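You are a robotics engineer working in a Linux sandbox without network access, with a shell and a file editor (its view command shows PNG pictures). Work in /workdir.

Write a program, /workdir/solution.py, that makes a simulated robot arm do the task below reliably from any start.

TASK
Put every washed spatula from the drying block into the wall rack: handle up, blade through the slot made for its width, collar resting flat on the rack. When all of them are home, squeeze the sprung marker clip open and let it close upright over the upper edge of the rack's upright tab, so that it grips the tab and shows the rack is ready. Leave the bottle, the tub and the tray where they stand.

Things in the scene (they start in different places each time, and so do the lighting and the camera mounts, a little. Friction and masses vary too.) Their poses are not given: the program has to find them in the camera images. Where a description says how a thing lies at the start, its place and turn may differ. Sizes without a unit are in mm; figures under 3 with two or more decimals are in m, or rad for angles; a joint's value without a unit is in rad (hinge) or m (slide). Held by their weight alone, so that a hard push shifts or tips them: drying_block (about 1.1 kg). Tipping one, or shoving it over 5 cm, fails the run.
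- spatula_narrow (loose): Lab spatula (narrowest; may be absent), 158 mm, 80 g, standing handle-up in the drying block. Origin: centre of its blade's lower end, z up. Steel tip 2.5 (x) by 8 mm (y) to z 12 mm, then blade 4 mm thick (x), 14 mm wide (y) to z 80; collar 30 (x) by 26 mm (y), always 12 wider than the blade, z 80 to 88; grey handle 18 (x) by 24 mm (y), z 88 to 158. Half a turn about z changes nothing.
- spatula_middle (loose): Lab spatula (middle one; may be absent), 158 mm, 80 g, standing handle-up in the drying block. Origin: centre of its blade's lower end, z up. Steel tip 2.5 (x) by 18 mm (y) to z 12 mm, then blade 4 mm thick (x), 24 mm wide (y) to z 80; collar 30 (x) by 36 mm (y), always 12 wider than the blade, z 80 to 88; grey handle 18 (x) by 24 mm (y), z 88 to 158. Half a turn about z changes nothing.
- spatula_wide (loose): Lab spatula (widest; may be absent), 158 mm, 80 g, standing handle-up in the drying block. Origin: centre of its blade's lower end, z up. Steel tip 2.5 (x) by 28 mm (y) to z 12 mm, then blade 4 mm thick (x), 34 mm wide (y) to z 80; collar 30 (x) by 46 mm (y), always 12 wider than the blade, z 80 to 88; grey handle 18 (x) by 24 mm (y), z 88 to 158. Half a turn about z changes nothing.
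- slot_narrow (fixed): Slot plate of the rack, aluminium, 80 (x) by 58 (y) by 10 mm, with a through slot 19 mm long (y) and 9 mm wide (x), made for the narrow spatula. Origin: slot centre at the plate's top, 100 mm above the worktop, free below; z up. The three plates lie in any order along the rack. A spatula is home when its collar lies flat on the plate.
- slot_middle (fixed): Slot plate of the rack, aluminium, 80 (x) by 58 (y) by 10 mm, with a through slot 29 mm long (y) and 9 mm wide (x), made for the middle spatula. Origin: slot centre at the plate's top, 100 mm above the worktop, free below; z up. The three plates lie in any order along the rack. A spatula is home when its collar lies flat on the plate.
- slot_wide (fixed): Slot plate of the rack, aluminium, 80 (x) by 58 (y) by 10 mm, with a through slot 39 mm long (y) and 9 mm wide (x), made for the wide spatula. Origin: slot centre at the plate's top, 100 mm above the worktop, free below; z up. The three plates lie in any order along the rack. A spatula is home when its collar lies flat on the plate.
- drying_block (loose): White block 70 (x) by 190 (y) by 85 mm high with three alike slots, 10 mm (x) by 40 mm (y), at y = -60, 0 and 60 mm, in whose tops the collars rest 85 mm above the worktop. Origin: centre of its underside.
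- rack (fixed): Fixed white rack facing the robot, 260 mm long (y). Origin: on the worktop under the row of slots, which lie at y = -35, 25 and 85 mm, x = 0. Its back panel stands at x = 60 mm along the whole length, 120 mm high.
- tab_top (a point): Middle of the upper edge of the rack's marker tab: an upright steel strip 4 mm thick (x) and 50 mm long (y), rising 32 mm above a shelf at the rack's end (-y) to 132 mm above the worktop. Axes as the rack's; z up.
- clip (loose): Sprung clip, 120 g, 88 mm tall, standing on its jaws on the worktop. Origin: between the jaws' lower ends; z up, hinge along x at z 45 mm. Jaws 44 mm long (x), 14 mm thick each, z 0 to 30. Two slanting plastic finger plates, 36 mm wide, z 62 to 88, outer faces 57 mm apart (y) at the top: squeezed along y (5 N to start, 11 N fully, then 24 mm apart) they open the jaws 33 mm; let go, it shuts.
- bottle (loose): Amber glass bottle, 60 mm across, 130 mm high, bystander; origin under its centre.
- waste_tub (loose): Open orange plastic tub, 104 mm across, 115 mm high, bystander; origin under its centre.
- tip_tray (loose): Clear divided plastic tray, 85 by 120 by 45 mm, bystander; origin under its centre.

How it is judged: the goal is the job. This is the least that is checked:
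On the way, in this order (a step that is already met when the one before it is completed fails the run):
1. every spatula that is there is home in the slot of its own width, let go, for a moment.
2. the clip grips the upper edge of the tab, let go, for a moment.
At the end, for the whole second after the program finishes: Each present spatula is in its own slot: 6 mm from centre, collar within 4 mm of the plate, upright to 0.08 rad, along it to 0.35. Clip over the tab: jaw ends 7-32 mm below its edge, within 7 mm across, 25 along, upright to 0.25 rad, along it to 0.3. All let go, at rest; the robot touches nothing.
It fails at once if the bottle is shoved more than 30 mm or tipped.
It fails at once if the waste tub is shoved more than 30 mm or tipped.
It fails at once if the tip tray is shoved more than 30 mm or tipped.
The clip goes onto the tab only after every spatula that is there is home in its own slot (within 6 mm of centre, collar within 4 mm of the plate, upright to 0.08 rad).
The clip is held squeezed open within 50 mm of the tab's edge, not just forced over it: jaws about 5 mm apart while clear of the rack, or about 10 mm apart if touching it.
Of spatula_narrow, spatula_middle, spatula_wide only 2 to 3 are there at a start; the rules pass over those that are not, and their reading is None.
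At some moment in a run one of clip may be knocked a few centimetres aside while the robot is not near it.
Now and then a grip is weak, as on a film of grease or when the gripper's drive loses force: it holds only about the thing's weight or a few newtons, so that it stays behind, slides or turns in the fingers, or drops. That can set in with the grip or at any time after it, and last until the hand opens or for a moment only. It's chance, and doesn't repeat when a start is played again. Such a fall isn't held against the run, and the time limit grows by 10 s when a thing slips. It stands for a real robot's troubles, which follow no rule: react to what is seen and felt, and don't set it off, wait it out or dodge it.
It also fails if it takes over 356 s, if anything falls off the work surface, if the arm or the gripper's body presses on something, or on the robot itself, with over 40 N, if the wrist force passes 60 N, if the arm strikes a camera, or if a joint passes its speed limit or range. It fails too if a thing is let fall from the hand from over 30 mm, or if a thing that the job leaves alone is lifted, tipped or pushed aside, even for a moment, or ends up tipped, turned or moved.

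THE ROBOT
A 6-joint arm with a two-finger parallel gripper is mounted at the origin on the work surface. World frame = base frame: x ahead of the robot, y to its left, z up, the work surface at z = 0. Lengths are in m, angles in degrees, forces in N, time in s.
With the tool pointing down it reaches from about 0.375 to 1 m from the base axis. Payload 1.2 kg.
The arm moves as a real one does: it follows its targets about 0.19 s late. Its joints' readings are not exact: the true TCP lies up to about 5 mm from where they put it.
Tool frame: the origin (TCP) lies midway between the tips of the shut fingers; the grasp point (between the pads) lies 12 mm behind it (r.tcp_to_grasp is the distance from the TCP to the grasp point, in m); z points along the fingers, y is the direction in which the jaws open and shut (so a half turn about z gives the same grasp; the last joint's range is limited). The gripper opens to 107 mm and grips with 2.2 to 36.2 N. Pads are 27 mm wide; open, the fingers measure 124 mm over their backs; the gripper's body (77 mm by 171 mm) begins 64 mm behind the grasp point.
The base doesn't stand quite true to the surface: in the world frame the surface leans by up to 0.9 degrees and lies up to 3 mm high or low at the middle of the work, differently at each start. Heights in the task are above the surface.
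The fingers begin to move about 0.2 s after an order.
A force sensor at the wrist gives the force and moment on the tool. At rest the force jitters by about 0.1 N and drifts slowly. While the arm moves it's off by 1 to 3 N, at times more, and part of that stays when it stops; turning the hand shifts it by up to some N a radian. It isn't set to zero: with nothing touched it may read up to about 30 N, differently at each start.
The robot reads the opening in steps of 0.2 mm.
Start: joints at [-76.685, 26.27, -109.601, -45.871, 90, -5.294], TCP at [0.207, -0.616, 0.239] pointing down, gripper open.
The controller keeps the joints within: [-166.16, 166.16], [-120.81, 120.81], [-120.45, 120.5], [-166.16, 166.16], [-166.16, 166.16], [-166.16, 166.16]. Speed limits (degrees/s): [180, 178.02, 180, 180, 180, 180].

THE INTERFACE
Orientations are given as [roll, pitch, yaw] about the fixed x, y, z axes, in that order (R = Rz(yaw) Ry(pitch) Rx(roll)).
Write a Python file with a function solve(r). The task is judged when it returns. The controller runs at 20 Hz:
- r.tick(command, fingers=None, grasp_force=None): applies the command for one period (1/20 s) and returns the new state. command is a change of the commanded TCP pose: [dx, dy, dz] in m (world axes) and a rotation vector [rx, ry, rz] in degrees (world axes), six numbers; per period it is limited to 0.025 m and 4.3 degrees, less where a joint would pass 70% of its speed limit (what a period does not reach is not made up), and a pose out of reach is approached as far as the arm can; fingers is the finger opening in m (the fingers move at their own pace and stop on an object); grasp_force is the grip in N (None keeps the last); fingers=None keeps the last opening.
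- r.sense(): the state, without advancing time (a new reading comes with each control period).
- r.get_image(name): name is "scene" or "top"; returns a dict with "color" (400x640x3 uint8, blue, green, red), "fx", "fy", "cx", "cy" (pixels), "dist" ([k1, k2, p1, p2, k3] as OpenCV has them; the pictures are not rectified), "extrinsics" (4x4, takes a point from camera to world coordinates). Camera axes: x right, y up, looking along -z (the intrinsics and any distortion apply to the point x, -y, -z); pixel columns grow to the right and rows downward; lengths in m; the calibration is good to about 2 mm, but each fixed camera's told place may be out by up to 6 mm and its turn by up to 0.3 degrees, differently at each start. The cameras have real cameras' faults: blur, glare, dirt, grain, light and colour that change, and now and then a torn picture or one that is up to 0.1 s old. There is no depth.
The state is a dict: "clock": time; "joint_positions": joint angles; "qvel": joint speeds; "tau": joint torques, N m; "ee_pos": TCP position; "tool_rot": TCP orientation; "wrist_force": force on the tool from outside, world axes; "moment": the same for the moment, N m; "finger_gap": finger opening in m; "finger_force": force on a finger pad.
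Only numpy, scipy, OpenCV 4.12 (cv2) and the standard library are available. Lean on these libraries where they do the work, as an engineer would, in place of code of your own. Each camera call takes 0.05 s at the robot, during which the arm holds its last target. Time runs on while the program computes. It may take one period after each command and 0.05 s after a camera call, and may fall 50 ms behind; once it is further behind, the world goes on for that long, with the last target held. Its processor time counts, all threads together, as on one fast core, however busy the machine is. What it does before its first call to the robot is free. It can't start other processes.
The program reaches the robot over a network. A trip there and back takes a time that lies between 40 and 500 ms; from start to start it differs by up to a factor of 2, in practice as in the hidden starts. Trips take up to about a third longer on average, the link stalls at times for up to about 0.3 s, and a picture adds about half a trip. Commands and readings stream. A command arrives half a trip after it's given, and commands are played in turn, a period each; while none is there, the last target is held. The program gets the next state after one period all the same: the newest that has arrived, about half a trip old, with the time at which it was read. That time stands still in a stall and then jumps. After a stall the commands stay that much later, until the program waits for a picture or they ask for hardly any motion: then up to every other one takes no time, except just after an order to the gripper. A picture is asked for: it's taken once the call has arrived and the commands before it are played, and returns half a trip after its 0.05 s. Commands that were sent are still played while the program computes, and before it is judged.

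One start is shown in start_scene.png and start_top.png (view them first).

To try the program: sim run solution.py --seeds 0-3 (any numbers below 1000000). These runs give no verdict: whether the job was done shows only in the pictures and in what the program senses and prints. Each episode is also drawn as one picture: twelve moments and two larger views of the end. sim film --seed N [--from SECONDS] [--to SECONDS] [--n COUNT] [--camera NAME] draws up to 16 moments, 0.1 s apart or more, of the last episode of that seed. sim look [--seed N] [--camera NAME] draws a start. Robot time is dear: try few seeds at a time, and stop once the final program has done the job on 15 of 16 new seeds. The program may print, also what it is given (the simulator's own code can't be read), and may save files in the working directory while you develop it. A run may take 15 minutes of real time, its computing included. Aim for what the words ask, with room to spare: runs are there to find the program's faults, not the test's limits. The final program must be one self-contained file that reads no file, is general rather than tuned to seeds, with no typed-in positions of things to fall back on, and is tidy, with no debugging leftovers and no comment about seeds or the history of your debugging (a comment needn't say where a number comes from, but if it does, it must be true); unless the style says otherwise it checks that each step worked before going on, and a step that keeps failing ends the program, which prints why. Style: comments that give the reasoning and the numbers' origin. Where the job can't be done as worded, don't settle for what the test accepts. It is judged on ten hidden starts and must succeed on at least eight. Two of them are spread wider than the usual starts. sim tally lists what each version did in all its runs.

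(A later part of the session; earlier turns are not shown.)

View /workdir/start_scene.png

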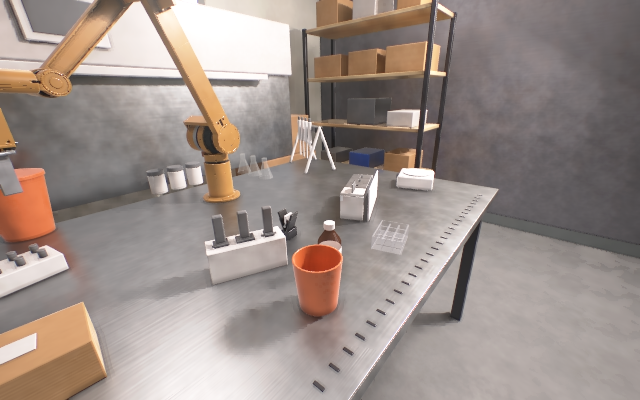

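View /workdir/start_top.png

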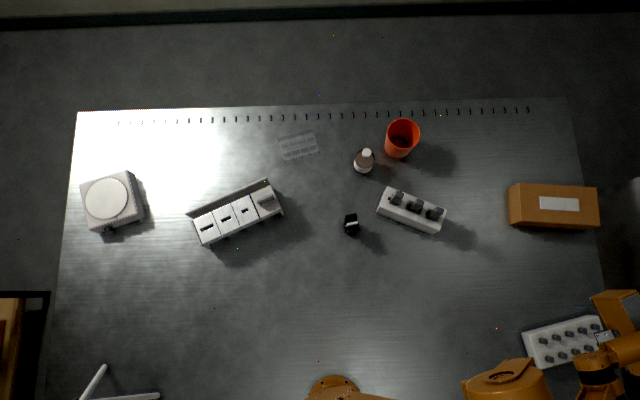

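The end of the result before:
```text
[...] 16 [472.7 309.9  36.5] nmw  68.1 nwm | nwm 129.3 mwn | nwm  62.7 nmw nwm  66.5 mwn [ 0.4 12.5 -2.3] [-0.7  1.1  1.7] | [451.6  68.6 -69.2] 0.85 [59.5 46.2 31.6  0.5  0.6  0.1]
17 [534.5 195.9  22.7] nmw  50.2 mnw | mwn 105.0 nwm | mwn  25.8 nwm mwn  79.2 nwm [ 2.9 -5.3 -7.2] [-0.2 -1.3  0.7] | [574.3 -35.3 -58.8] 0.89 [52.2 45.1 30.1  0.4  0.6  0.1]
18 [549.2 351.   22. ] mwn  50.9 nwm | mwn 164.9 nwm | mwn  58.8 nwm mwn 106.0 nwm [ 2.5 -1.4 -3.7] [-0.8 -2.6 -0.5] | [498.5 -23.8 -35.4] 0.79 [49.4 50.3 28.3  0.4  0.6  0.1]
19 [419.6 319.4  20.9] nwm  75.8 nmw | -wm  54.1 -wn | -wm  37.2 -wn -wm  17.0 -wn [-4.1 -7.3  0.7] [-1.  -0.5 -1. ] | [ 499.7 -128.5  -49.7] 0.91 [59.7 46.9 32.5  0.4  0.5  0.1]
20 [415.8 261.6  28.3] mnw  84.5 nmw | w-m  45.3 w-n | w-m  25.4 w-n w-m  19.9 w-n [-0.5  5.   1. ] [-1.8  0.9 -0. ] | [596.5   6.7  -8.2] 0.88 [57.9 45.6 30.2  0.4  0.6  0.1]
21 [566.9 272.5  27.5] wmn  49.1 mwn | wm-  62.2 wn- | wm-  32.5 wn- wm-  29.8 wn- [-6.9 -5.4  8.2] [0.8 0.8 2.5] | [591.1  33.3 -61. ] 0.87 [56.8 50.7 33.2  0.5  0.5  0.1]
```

```bash
cd /workdir; python3 - <<'E'
s=open('part_vision.py').read()
a=s.index("    c2 = {f:"); b=s.index("def find_clip")
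s=s[:a]+'''    for f in fillings:
        costs[f] += matcher.cost(model(scene, pose, shifts, f, offset))
    return pose, shifts, costs, score


'''+s[b:]
open('part_vision.py','w').write(s)
E
cat > part_head.py <<'E'
"""Racks the washed spatulas, then clips the marker onto the rack's tab.
"""

import itertools

import cv2
import numpy as np
from scipy.optimize import least_squares
from scipy.spatial.transform import Rotation

MM = 1e-3
UP = np.array([0.0, 0.0, 1.0])
PERIOD = 0.05

# The things, from the task's description (mm in tuples and tables, otherwise m).
BLADES = {"narrow": 14, "middle": 24, "wide": 34}
RACK_SLOTS = (-35, 25, 85)
BLOCK_SLOTS = (-60, 0, 60)
TAB_Y = -100                    # not given: measured in the pictures and by touch
PLATE_Z, TAB_Z, BLOCK_Z = 0.100, 0.132, 0.085
TIP_LENGTH, BLADE_LENGTH, SPATULA_LENGTH = 0.012, 0.080, 0.158

# The arm's links (m), fitted to its joint and TCP readings, which they reproduce exactly.
SHOULDER_Z, SIDE_OFFSET, TOOL_LENGTH = 0.26358, 0.05996, 0.21779
LINKS = np.array([0.5184, 0.37915, 0.15379])
FLANGE_TO_TOOL = Rotation.from_matrix([[0, 0, 1], [0, -1, 0], [1, 0, 0]])
JOINT_RANGE = np.radians([163, 118, 118, 163, 163, 163])    # about 3 degrees inside the limits

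# The patch of worktop that is searched, as a grid of world (x, y): the arm's working area.
PLAN_STEP = 0.002
PLAN = np.dstack(np.meshgrid(np.arange(0.2, 0.95, PLAN_STEP), np.arange(-0.6, 0.62, PLAN_STEP), indexing="ij"))
EDGE_BLUR = 1.6                 # pixels over which an edge is spread in the pictures


class Trouble(Exception):
    """A step did not work."""


def turn(axis, angle):
    return Rotation.from_euler(axis, angle)


def nearest_half_turn(angle, wanted):
    """angle plus a number of half turns, as close to wanted as can be."""
    return wanted + (angle - wanted + np.pi / 2) % np.pi - np.pi / 2


E
cat > part_arm.py <<'E'
# --------------------------------------------------------------------------------------
# The arm
# --------------------------------------------------------------------------------------

def forward(q):
    """TCP position and orientation for these joint angles."""
    pitch = np.cumsum([q[1], -q[2], q[3]])
    rot = Rotation.from_euler("ZYZ", [q[0], pitch[2], q[4] - np.pi / 2]) * turn("x", q[5]) * FLANGE_TO_TOOL
    wrist = turn("z", q[0]).apply([LINKS @ np.sin(pitch), SIDE_OFFSET, SHOULDER_Z + LINKS @ np.cos(pitch)])
    return wrist + rot.apply(UP * TOOL_LENGTH), rot


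def inverse(pos, rot):
    """Joint angles with the wrist folded back (joint 5 negative); None if out of reach."""
    wrist = pos - rot.apply(UP * TOOL_LENGTH)
    radius = np.sqrt(max(wrist[0] ** 2 + wrist[1] ** 2 - SIDE_OFFSET ** 2, 0))
    q1 = np.arctan2(wrist[1], wrist[0]) - np.arctan2(SIDE_OFFSET, radius)
    flange = turn("z", -q1) * rot * FLANGE_TO_TOOL.inv()
    axis = flange.apply([1, 0, 0])
    q5 = -np.arccos(np.clip(-axis[1], -1, 1))
    pitch = np.arctan2(axis[2], -axis[0]) % (2 * np.pi)
    q6 = (turn("z", np.pi / 2 - q5) * turn("y", -pitch) * flange).as_rotvec()[0]
    out, up = radius - LINKS[2] * np.sin(pitch), wrist[2] - SHOULDER_Z - LINKS[2] * np.cos(pitch)
    cos_elbow = (out ** 2 + up ** 2 - LINKS[0] ** 2 - LINKS[1] ** 2) / (2 * LINKS[0] * LINKS[1])
    if abs(cos_elbow) > 0.97:       # a nearly straight elbow would have to move too fast
        return None
    elbow = np.arccos(cos_elbow)
    q2 = np.arctan2(out, up) - np.arctan2(LINKS[1] * np.sin(elbow), LINKS[0] + LINKS[1] * cos_elbow)
    q = np.array([q1, q2, -elbow, pitch - q2 - elbow, q5, q6])
    return q if (abs(q) < JOINT_RANGE).all() else None


def hand(yaw, lean=0.0, spin=0.0):
    """The hand pointing down, but tipped by lean towards the x of a frame with this yaw.

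    Its jaws close along that frame's y, or along its x with a spin of a quarter turn.
    """
    return turn("z", yaw) * turn("y", np.pi - lean) * turn("z", spin)


def least_lean(pos, yaw, spin):
    """The smallest lean with which the arm reaches pos."""
    for lean in np.radians(np.arange(0, 46)):
        if inverse(pos, hand(yaw, lean, spin)) is not None:
            return lean
    raise Trouble(f"{np.round(pos, 3)} is out of reach")


def ease(duration):
    """A smooth run from 0 to 1, one value a period; its top speed is 1.5 times its mean."""
    u = np.linspace(0, 1, max(int(np.ceil(duration / PERIOD)), 3) + 1)[1:]
    return u * u * (3 - 2 * u)


class Slipped(Trouble):
    """The thing in the hand has gone."""


class Arm:
    """Motion, fingers and touch. pos and rot are the commanded pose of the TCP."""

    def __init__(self, robot):
        self.robot = robot
        self.states = [robot.sense()]
        self.trip = 0.3             # s, there and back; measured with the first pictures
        self.held = None            # the finger gap on the thing that is being carried
        self.pos, self.rot = forward(self.joints())

    def reading(self, key, count=1):
        return np.mean([state[key] for state in self.states[-count:]], axis=0)

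    def joints(self):
        return np.radians(self.reading("joint_positions", 4))

    @property
    def clock(self):
        return self.states[-1]["clock"]

    def step(self, pos=None, rot=None, **gripper):
        pos = self.pos if pos is None else np.array(pos, float)
        rot = self.rot if rot is None else rot
        state = self.robot.tick(np.append(pos - self.pos, (rot * self.rot.inv()).as_rotvec(degrees=True)), **gripper)
        self.pos, self.rot = pos, rot
        if state["clock"] > self.clock:     # in a stall the same reading comes again
            self.states = self.states[-19:] + [state]
        if self.held is not None and abs(state["finger_gap"] - self.held) > 6 * MM:
            self.held = None
            raise Slipped("it has slipped out of the fingers")

    def wait(self, seconds, until=lambda: False):
        end = self.clock + seconds
        while self.clock < end and not until():
            self.step()

    def steady(self, key, tolerance):
        return np.ptp([state[key] for state in self.states[-4:]], axis=0).max() < tolerance

    def settle(self):
        """Waits until the last command has been played and the arm has stopped."""
        self.wait(self.trip + 0.25)
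        self.wait(1.0, until=lambda: np.linalg.norm(self.reading("ee_pos") - self.pos) < 0.3 * MM
                  or self.steady("ee_pos", 0.1 * MM))

    def look(self, name, count):
        shots = [self.robot.get_image(name) for _ in range(count)]
        self.step()
        return View(shots)

    def swing(self, start, goal):
        """A straight move in joint space, kept under the controller's limits per period,
        because what a period does not reach is lost."""
        poses = [forward(q) for q in np.linspace(start, goal, 11)]
        seconds = max(10 * max(np.linalg.norm(b[0] - a[0]) / 0.35, (b[1] * a[1].inv()).magnitude() / 1.3)
                      for a, b in zip(poses, poses[1:]))
        for u in ease(1.5 * max(seconds, abs(goal - start).max() / 1.5)):
            self.step(*forward(start + u * (goal - start)))

    def resync(self):
        """At rest and touching nothing, the readings show the controller's own target."""
        self.settle()
        self.wait(1.0, until=lambda: self.steady("ee_pos", 0.15 * MM))
        if np.linalg.norm(self.reading("ee_pos") - self.pos) > 1 * MM:
            self.wait(0.6)
            self.pos, self.rot = forward(self.joints())

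    def fold_wrist(self):
        """Turns the wrist over, so that its link points back at the base.

        As it starts, the arm cannot bring a down-pointing hand nearer than 0.61 m to the
        base at the height of the things (the elbow's limit); folded, it covers 0.31 to
        0.70 m. The way leads through the wrist's singularity at joint 5 = 0, which is
        crossed with all other joints still, high up and to the side of the work.
        """
        path = [self.joints(), *np.radians([[-60, 15, -90, 65, 12, 0], [-60, 15, -90, 65, -12, 0], PARK])]
        for start, goal in zip(path, path[1:]):
            self.swing(start, goal)
        self.settle()
        self.wait(0.5)
        self.pos, self.rot = forward(self.joints())
        if abs(self.joints() - path[-1]).max() > 0.1:
            raise Trouble("the wrist did not turn over")

    def travel(self, pos, rot):
        start, goal = inverse(self.pos, self.rot), inverse(pos, rot)
        if start is None or goal is None:
            raise Trouble(f"{np.round(pos, 3)} is out of reach")
        self.swing(start, goal)

    def move(self, pos, rot=None, speed=0.15):
        """A straight move in free space."""
        rot = self.rot if rot is None else rot
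        if inverse(pos, rot) is None:
            raise Trouble(f"{np.round(pos, 3)} is out of reach")
        start_pos, start_rot = self.pos, self.rot
        twist = (rot * start_rot.inv()).as_rotvec()
        for u in ease(1.5 * max(np.linalg.norm(pos - start_pos) / speed, np.linalg.norm(twist) / 1.2)):
            self.step(start_pos + u * (pos - start_pos), Rotation.from_rotvec(u * twist) * start_rot)

    def tare(self):
        """The force sensor's zero wanders with every move, so it is read anew, at rest."""
        self.settle()
        self.wait(0.15)
        return self.reading("wrist_force", 4)

    def feel(self, goal, speed, limit, zero):
        """Moves towards goal until something pushes back with limit (N).

        Returns where the TCP met it, or None if the way was free. The arm gives about
        6 N per mm and the news comes up to 0.8 s late, so speed sets the force of a touch.
        """
        if inverse(goal, self.rot) is None:
            raise Trouble(f"{np.round(goal, 3)} is out of reach")
        way = goal - self.pos
        length = np.linalg.norm(way)
        direction = way / max(length, 1e-9)

        def touching():
            return all((zero - state["wrist_force"]) @ direction > limit for state in self.states[-2:])

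        for pos in np.linspace(self.pos, goal, int(length / speed / PERIOD) + 2)[1:]:
            self.step(pos)
            if touching():
                break
        else:
            self.wait(self.trip + 0.6, until=lambda: touching() or (goal - self.reading("ee_pos")) @ direction < 0.2 * MM)
            if not touching():
                return None
        met = self.reading("ee_pos")
        self.step(self.pos + direction * np.clip((met - self.pos) @ direction - 0.5 * MM, -0.02, 0))
        return met

    def fingers(self, gap, force=None, wait=True):
        """Orders the fingers and waits until they have arrived or stopped on something."""
        self.held = None
        self.step(fingers=gap, grasp_force=force)
        if wait:
            self.wait(self.trip + 0.3)
            self.wait(2.0, until=lambda: self.steady("finger_gap", 0.3 * MM) and (
                abs(self.reading("finger_gap") - gap) < 1 * MM or self.reading("finger_force") > 1))
        return self.reading("finger_gap")

    def pinch(self, thickness):
        """Closes as softly as the gripper can on something of this thickness.

        If it does not give way, one finger stops on it, and the gap that is left tells how
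        far off centre it is; the wrist force tells to which side. Returns the point of its
        mid-plane beside the TCP and that force along the jaws' direction.
        """
        zero = self.tare()
        gap = self.fingers(0.0, SOFT_GRIP)
        if gap < thickness - 2 * MM:
            raise Trouble("there is nothing between the fingers")
        jaws = self.rot.apply([0, 1, 0])
        push = (self.reading("wrist_force", 3) - zero) @ jaws
        return self.reading("ee_pos", 2) + jaws * np.sign(push) * max(gap - thickness, 0) / 2, push * jaws


E
cat > part_job.py <<'E'
# --------------------------------------------------------------------------------------
# The job
# --------------------------------------------------------------------------------------

PARK = (-70, 20, -100, 135, -90, 0)
SOFT_GRIP, FIRM_GRIP = 2.2, 25.0
LEAN = np.radians(20)
ACROSS = -np.pi / 2
PAD_HALF_WIDTH = 0.0135
GRIP_HEIGHT = 0.104
TRAVEL_Z = 0.31


class Station:
    """Where a thing stands, in the coordinates that the arm's readings use."""

    def __init__(self, pose, rise=0.0):
        self.pose = np.array(pose, float)
        self.rise = rise            # how much higher the worktop is here than z = 0

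    @property
    def yaw(self):
        return self.pose[2]

    def at(self, x, y, z):
        return place(self.pose, [x, y, z], self.rise)

    def axis(self, index):
        return turn("z", self.yaw).as_matrix()[:, index]

    def shift(self, index, error):
        """Takes up the part of an error that lies along one of its axes."""
        self.pose[:2] += (self.axis(index) * (error @ self.axis(index)))[:2]


class Job:
    def __init__(self, robot):
        self.arm = Arm(robot)
        self.back = None            # the way out of the present station

    def say(self, text):
        print(f"{self.arm.clock:5.1f} s  {text}")

    # ---- getting about

    def arrive(self, pos, rot, outward):
        """Travels above everything to pos. Where the arm cannot reach that high so far
        out, it comes down on a slant from the robot's side (against outward)."""
        self.leave()
        for back in np.arange(0, 0.3, 0.01):
            high = np.append((pos - back * outward)[:2], max(TRAVEL_Z, pos[2]))
            if inverse(high + 0.01 * outward, rot) is not None:
                break
        self.arm.travel(high, rot)
        self.back = (high, rot)
        self.arm.move(pos, speed=0.2)
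        self.arm.resync()

    def leave(self):
        if self.back is not None:
            self.arm.move(*self.back, speed=0.2)
            self.back = None

    def park(self):
        self.leave()
        self.arm.travel(*forward(np.radians(PARK)))
        self.arm.resync()

    def lower(self, goal, what, speed=0.03):
        """Brings the open hand down where nothing should be in its way."""
        if self.arm.feel(goal, speed, 4.0, self.arm.tare()) is not None:
            raise Trouble(f"the fingers met something on the way down to {what}")

    def touch_down(self, expected, spread, what):
        """Feels for a top face that the TCP should meet at expected; returns how much higher it is."""
        self.arm.move(expected + UP * spread, speed=0.08)
        met = self.arm.feel(expected - UP * spread, 0.007, 1.5, self.arm.tare())
        if met is None:
            raise Trouble(f"could not feel {what}")
        return met[2] - expected[2]

    # ---- finding things

    def survey(self):
        arm = self.arm
        start = arm.clock
        self.top, self.scene = arm.look("top", 10), arm.look("scene", 5)
        # A picture takes 0.05 s and one and a half trips.
        arm.trip = ((arm.clock - start) / 15 - 0.05) / 1.5
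        self.rack_seen, orders, rack_score = find_rack(self.top)
        self.block_seen, self.shifts, fillings, block_score = find_block(self.top, self.scene, self.rack_seen)
        self.guesses = {(f, o): fillings[f] + orders[o] for f in fillings for o in orders}
        arm.step()
        self.say(f"block holds {self.belief()[0]}, plates are {self.belief()[1]}; trip {arm.trip:.2f}")
        print(self.rack_seen.round(4), self.block_seen.round(4), self.shifts.round(1), rack_score, block_score)

    def belief(self):
        return min(self.guesses, key=self.guesses.get)

    def from_camera(self, pose, height, rise):
        """The station for a pose seen by the top camera, given the worktop's true height."""
        point = self.top.at_height(np.append(pose[:2], height), height + rise)
        return Station(np.append(point[:2] + self.camera_error, pose[2]), rise)

    def gauge_tab(self, index, thickness, opening, lean):
        """Corrects the rack's place along one axis by pinching the tab from both sides."""
        arm, rack = self.arm, self.rack
        depth = 0.012
        rot = hand(rack.yaw, lean, ACROSS if index == 0 else 0)
        arm.fingers(opening, wait=False)
        arm.move(rack.at(0, TAB_Y * MM, TAB_Z + 0.014), rot)
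        arm.fingers(opening)
        self.lower(rack.at(0, TAB_Y * MM, TAB_Z - depth), "the tab")
        found = []
        for _ in range(5):
            centre, push = arm.pinch(thickness)
            side = np.sign(push @ rack.axis(index))
            if index == 0 and side > 0:
                # A leaning outer finger meets the tab's upper edge before its tip does.
                centre = centre - rack.axis(0) * depth * np.tan(lean)
            found.append((centre - rack.at(0, TAB_Y * MM, 0)) @ rack.axis(index))
            arm.fingers(thickness + 0.024)
            if len(found) > 1 and abs(found[-1] - found[-2]) < 2 * MM:
                break
            arm.move(rack.at(0, TAB_Y * MM, TAB_Z - depth) + rack.axis(index) * (found[-1] + side * 0.004))
        else:
            raise Trouble("the tab could not be measured")
        print('tab', index, np.round(np.array(found) * 1e3, 2))
        rack.shift(index, rack.axis(index) * np.mean(found[-2:]))
        arm.move(arm.pos + UP * (depth + 0.014))

    def measure_rack(self):
        arm = self.arm
        self.camera_error = np.zeros(2)
        rack = Station(self.rack_seen)
        # Between two slots; the leaning fingers touch with their lower corner.
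        spot = rack.at(0.005, (RACK_SLOTS[0] + RACK_SLOTS[1]) / 2 * MM, PLATE_Z + PAD_HALF_WIDTH * np.sin(LEAN))
        arm.fingers(0.0, 10.0, wait=False)
        self.arrive(spot + UP * 0.05, hand(rack.yaw, LEAN), rack.axis(0))
        rise = self.touch_down(spot, 0.016, "the rack's plates")
        self.rack = rack = self.from_camera(self.rack_seen, PLATE_Z, rise)
        seen = rack.pose.copy()
        arm.move(arm.pos + UP * 0.045)
        self.gauge_tab(0, 0.004, 0.046, least_lean(rack.at(0.015, TAB_Y * MM, TAB_Z + 0.016), rack.yaw, ACROSS))
        self.gauge_tab(1, 0.050, 0.090, LEAN)
        self.camera_error = rack.pose[:2] - seen[:2]
        self.say(f"rack felt {np.round(self.camera_error / MM, 1)} mm from where it was seen, {rise / MM:.1f} mm high")

    # ---- spatulas

    def take_spatula(self, station, y, seat):
        """Takes the spatula whose collar rests at height seat, at y along the station."""
        arm = self.arm
        foot = seat - BLADE_LENGTH
        top = foot + SPATULA_LENGTH
        lean = least_lean(station.at(0.01, y, top + 0.025), station.yaw, ACROSS)
        first = not self.block_felt
        arm.fingers(0.0 if first else 0.044, 10.0, wait=False)
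        self.arrive(station.at(0, y, top + 0.022), hand(station.yaw, lean, ACROSS), station.axis(0))
        if first:
            station.rise += self.touch_down(station.at(0, y, top), 0.020, "the spatula's handle")
            station.pose = self.from_camera(self.block_seen, BLOCK_Z, station.rise).pose
            self.block_felt = True
            arm.move(station.at(0, y, top + 0.005))
            arm.fingers(0.044)
        self.lower(station.at(0, y, top - 0.03) - station.axis(0) * 0.0, "the handle")
        centre, push = arm.pinch(0.018)
        print('x pinch', (centre - arm.pos).round(4) @ station.axis(0) * 1e3, push.round(1), arm.reading('finger_gap'))
        if np.linalg.norm(push) > 0.8:
            error = (centre - arm.pos + 1.5 * MM * push / np.linalg.norm(push))
            station.shift(0, error)
            arm.move(station.at(0, y, top - 0.03))
        arm.fingers(0.0, 10.0)
        arm.fingers(0.046)
        arm.move(station.at(0, y, top + 0.012))
        grip = station.at(0.004, y, foot + GRIP_HEIGHT)
        arm.move(grip + UP * (top + 0.012 - foot - GRIP_HEIGHT), hand(station.yaw, LEAN))
        self.back = None
        self.lower(grip, "the handle")
        centre, push = arm.pinch(0.024)
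        print('y pinch', (centre - arm.pos).round(4) @ station.axis(1) * 1e3, push.round(1), arm.reading('finger_gap'))
        if np.linalg.norm(push) > 0.8:
            error = (centre - arm.pos + 1.5 * MM * push / np.linalg.norm(push))
            station.shift(1, error)
            arm.move(station.at(0.004, y, foot + GRIP_HEIGHT))
        gap = arm.fingers(0.0, FIRM_GRIP)
        zero = arm.tare()
        seated = arm.pos
        arm.move(seated - UP * 1.5 * MM)
        print('proof', gap, arm.reading('finger_force'), (arm.tare() - zero).round(1))
        arm.held = gap
        arm.move(seated + UP * (BLADE_LENGTH + 0.015), speed=0.06)
        print('weight', (arm.tare() - zero).round(1))
        self.plan_exit(station.axis(0))

    def plan_exit(self, outward):
        pos, rot = self.arm.pos, self.arm.rot
        for back in np.arange(0, 0.3, 0.01):
            high = np.append((pos - back * outward)[:2], max(TRAVEL_Z, pos[2]))
            if inverse(high + 0.01 * outward, rot) is not None:
                break
        self.back = (high, rot)

    def insert(self, slot):
        arm, rack = self.arm, self.rack

        def tip_at(x, y, z):
            return rack.at(x + 0.004, RACK_SLOTS[slot] * MM + y, PLATE_Z + z + GRIP_HEIGHT)

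        self.arrive(tip_at(0, 0, 0.02), hand(rack.yaw, LEAN), rack.axis(0))
        tries = [(0, 0), (4, 0), (-4, 0), (8, 0), (-8, 0)]
        fine = None
        while tries:
            x, y = np.array(tries.pop(0)) * MM
            arm.move(tip_at(x, y, 0.005 if fine is None else -0.007), speed=0.04)
            met = arm.feel(tip_at(x, y, -TIP_LENGTH - 0.006), 0.008, 1.8, arm.tare())
            if met is None:
                break
            depth = tip_at(x, y, 0)[2] - met[2]
            print('blocked', x, y, depth)
            if fine is None and depth > TIP_LENGTH / 2:
                fine = (x, y)
                tries = [(x / MM + a, y / MM + b) for a, b in ((1.5, 0), (-1.5, 0), (0, 3), (0, -3), (1.5, 3), (-1.5, 3), (1.5, -3), (-1.5, -3))]
            arm.move(tip_at(x, y, 0.005 if fine is None else -0.007), speed=0.04)
        else:
            raise Trouble("the blade does not go into the slot")
        met = arm.feel(tip_at(x, y, -BLADE_LENGTH - 0.015), 0.012, 3.0, arm.tare())
        if met is None:
            raise Trouble("the collar did not meet the plate")
        print('seated', (tip_at(x, y, -BLADE_LENGTH) - met)[2] * 1e3)
        rest = np.append(arm.pos[:2], met[2] + 3 * MM)
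        arm.move(rest)
        zero = arm.tare()
        for index in (1, 0):
            walls = []
            for side in (1, -1):
                met = arm.feel(rest + side * rack.axis(index) * 0.009, 0.006, 1.2, zero)
                walls.append(None if met is None else round((met - tip_at(0, 0, 0)) @ rack.axis(index) * 1e3, 2))
                arm.move(rest)
                arm.settle()
            print('walls', slot, 'xy'[index], walls)
        arm.move(rest - UP * 2 * MM)
        arm.settle()
        arm.fingers(0.046)
        arm.move(arm.pos + UP * 0.075)

    # ---- the clip

    def clip(self):
        arm, rack = self.arm, self.rack
        self.park()
        top = arm.look("top", 5)
        pose, quality, score = find_clip(top, outside(self.rack_seen, 60, 140) & outside(self.block_seen, 45, 105))
        print('clip', pose.round(4), quality, score)
        pose[2] = nearest_half_turn(pose[2], np.arctan2(pose[1], pose[0]))
        a, b = self.block.pose[:2], rack.pose[:2]
        share = (pose[:2] - a) @ (b - a) / ((b - a) @ (b - a))
        clip = self.from_camera(pose, 0.07, self.block.rise + share * (rack.rise - self.block.rise))
        arm.fingers(0.08, wait=False)
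        self.arrive(clip.at(0, 0, 0.115), hand(clip.yaw), clip.axis(0))
        self.lower(clip.at(0, 0, 0.072), "the clip")
        centre, push = arm.pinch(0.05)
        print('clip pinch', arm.reading('finger_gap'), push.round(1))
        zero = arm.tare()
        arm.move(arm.pos + UP * 0.0)
        gap = arm.fingers(0.0, FIRM_GRIP)
        print('clip squeezed', gap, arm.reading('finger_force'), (arm.tare() - zero).round(1))
        arm.held = gap
        self.plan_exit(np.append(arm.pos[:2], 0) / np.linalg.norm(arm.pos[:2]))
        over = rack.at(0, TAB_Y * MM, TAB_Z + 0.072 + 0.012)
        lean = least_lean(over, rack.yaw, ACROSS)
        self.arrive(over, hand(rack.yaw, lean, ACROSS), rack.axis(0))
        zero = arm.tare()
        met = arm.feel(over - UP * 0.034, 0.012, 2.5, zero)
        print('clip met', met, lean)
        for gap in np.arange(gap, 0.066, 0.002):
            arm.fingers(gap, wait=False)
        print((arm.tare() - zero).round(1), arm.reading('finger_gap'))
        arm.fingers(0.075)
        arm.move(arm.pos + UP * 0.0 - arm.rot.apply(UP) * 0.03, speed=0.06)
        self.park()
        arm.look("top", 3), arm.look("scene", 3)

    def run(self):
        self.arm.fold_wrist()
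        self.survey()
        self.measure_rack()
        self.block = self.from_camera(self.block_seen, BLOCK_Z, 0.0)
        self.block_felt = False
        filling, order = self.belief()
        for slot, kind in enumerate(order):
            if kind in filling:
                i = filling.index(kind)
                self.take_spatula(self.block, (BLOCK_SLOTS[i] + self.shifts[i]) * MM, BLOCK_Z)
                self.say(f"took the {kind} spatula, {self.block.rise}")
                self.insert(slot)
                self.say(f"the {kind} spatula is home")
        self.clip()
        self.say("done")


def solve(r):
    try:
        Job(r).run()
    except Trouble as trouble:
        print(f"Stopped: {trouble}")
E
cat > devtail.py <<'E'


_solve = solve
def solve(r):
    import pickle, time, sys
    np.set_printoptions(suppress=True, linewidth=200)
    log, ims = [], []
    class W:
        tcp_to_grasp = r.tcp_to_grasp
        def sense(s): return r.sense()
        def tick(s, c, **k):
            st = r.tick(c, **k); log.append(dict(st, cmd=c, grip=k)); return st
        def get_image(s, n):
            im = r.get_image(n); ims.append((log[-1]['clock'] if log else 0, n, im)); return im
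    try:
        _solve(W())
    finally:
        name = 'data/r%d.pkl' % (time.time() * 1000)
        pickle.dump((log, ims), open(name, 'wb')); print('LOG', name)
E
cat > go.sh <<'E'
#!/bin/bash
# builds solution.py, runs it with logging
cd /workdir
cat part_head.py part_vision.py part_arm.py part_job.py > solution.py
cat solution.py devtail.py > devrun.py
sim run devrun.py --seeds $1 > out.txt 2>&1
python3 - <<'P'
import re,os
t=open('out.txt').read()
for blk in re.split(r'(?m)^(?=seed \d+: )',t):
    m=re.match(r'seed (\d+):',blk); n=re.search(r'LOG (\S+)',blk)
    if m and n and os.path.exists(n[1]): os.replace(n[1],'data/run%s.pkl'%m[1])
P
cat out.txt >> all_out.txt; grep -v "LOG data" out.txt
E
chmod +x go.sh; time ./go.sh 0
```

```text
seed 0: ran (271.17 s, 1.47 s of it while the program computed)
  peaks (forces smoothed over 0.04 s; joint_speed as a share of its limit): {'wrist_N': 25.06, 'joint_speed': 0.4}
  printed:
     12.8 s  block holds ('middle', 'narrow', 'wide'), plates are ('narrow', 'wide', 'middle'); trip 0.18
    [0.467  0.3811 0.3522] [ 0.4856 -0.3434 -1.1013] [ 0.7  0.8 -2. ] 54.190365 42.12762
    tab 0 [-9.07 -8.99]
    tab 1 [-5.57 -5.64]
     44.2 s  rack felt [-6.5 -8.4] mm from where it was seen, 5.4 mm high
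    x pinch -1.2071937736590383 [-0.4  0.8 -0. ] 0.020007
    y pinch 0.04524495795078905 [-0.2 -0.1  0. ] 0.023958999999999998
    proof 0.023958999999999998 24.998168349266052 [-0.6  1.1  8.1]
    weight [-0.1 -0.  -1.4]
     74.5 s  took the narrow spatula, 0.0004984742686044707
    blocked 0.0 0.0 0.01154698917009947
    blocked 0.0015 0.0 0.011659839479091216
    blocked -0.0015 0.0 0.011557432214643754
    seated -0.7796239674763839
    walls 0 y [np.float64(7.42), np.float64(2.26)]
    walls 0 x [np.float64(4.83), np.float64(-0.53)]
    110.4 s  the narrow spatula is home
    x pinch -0.4472059100488847 [-0.4  0.9 -0. ] 0.018772
    y pinch 0.49245086799967375 [0.6 0.3 0. ] 0.023958999999999998
    proof 0.023958999999999998 24.993577301502228 [0.3 1.  6.5]
    weight [-1.2 -0.3 -1.5]
    135.1 s  took the wide spatula, 0.0004984742686044707
    blocked 0.0 0.0 0.011535940228254715
    blocked 0.0015 0.0 0.011553454334266633
    blocked -0.0015 0.0 0.011534193578292745
    seated -1.083763822690792
    walls 1 y [np.float64(6.86), np.float64(1.74)]
    walls 1 x [np.float64(2.8), np.float64(-2.46)]
    170.3 s  the wide spatula is home
    x pinch -0.22360295502444236 [-0.1  0.3 -0. ] 0.018278
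    y pinch 0.0 [-0.1 -0.1 -0. ] 0.023958999999999998
    proof 0.023958999999999998 24.996630549430847 [-1.1  1.1  8.6]
    weight [-0.1  0.1 -1.1]
    195.7 s  took the middle spatula, 0.0004984742686044707
    blocked 0.0 0.0 0.01061542517543912
    blocked 0.0015 0.0 0.01063914731547036
    blocked -0.0015 0.0 0.01064112391154512
    seated -1.9833405130831039
    walls 2 y [np.float64(6.58), np.float64(1.38)]
    walls 2 x [np.float64(2.59), np.float64(-2.66)]
    231.9 s  the middle spatula is home
    clip [ 0.5123 -0.1008 -0.1247] 0.8800697736900722 31.286705
    clip pinch 0.056316 [-0.  -0.3  0. ]
    clip squeezed 0.025935 24.988160677372946 [-0.2  2.4 15.2]
    clip met [0.49418186 0.27693349 0.2116274 ] 0.0
    [-0.  0.  1.] 0.065949
    269.7 s  done
seed 0 drawn, picture: /workdir/pics/film_25_0.png
1 run

real	2m3.861s
user	0m0.055s
sys	0m0.004s
```

View /workdir/pics/film_25_0.png

```bash
cd /workdir; cat > pl.py <<'E'
import pickle,numpy as np,sys
from plot import plot
L,I=pickle.load(open('data/run%s.pkl'%sys.argv[1],'rb')); t0,t1=map(float,sys.argv[2:4])
L=[s for s in L if t0<=s['clock']<=t1]
g=lambda k:np.array([s[k] for s in L])
T=g('clock'); M=[(str(t),int(np.searchsorted(T,t))) for t in range(int(t0)+1,int(T[-1]),max(1,int((t1-t0)/30)))]
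P=g('ee_pos')
plot([('F',g('wrist_force')-g('wrist_force')[0]),('M',(g('moment')-g('moment')[0])),('gap',g('finger_gap')),('ff',g('finger_force')),('xy',P[:,:2]-P[-1,:2]),('z',P[:,2]),('cmd',np.abs(g('cmd')[:,:3]).clip(0,.003))],'v0.png',M)
E
python3 pl.py 0 195 272
```

View /workdir/v0.png

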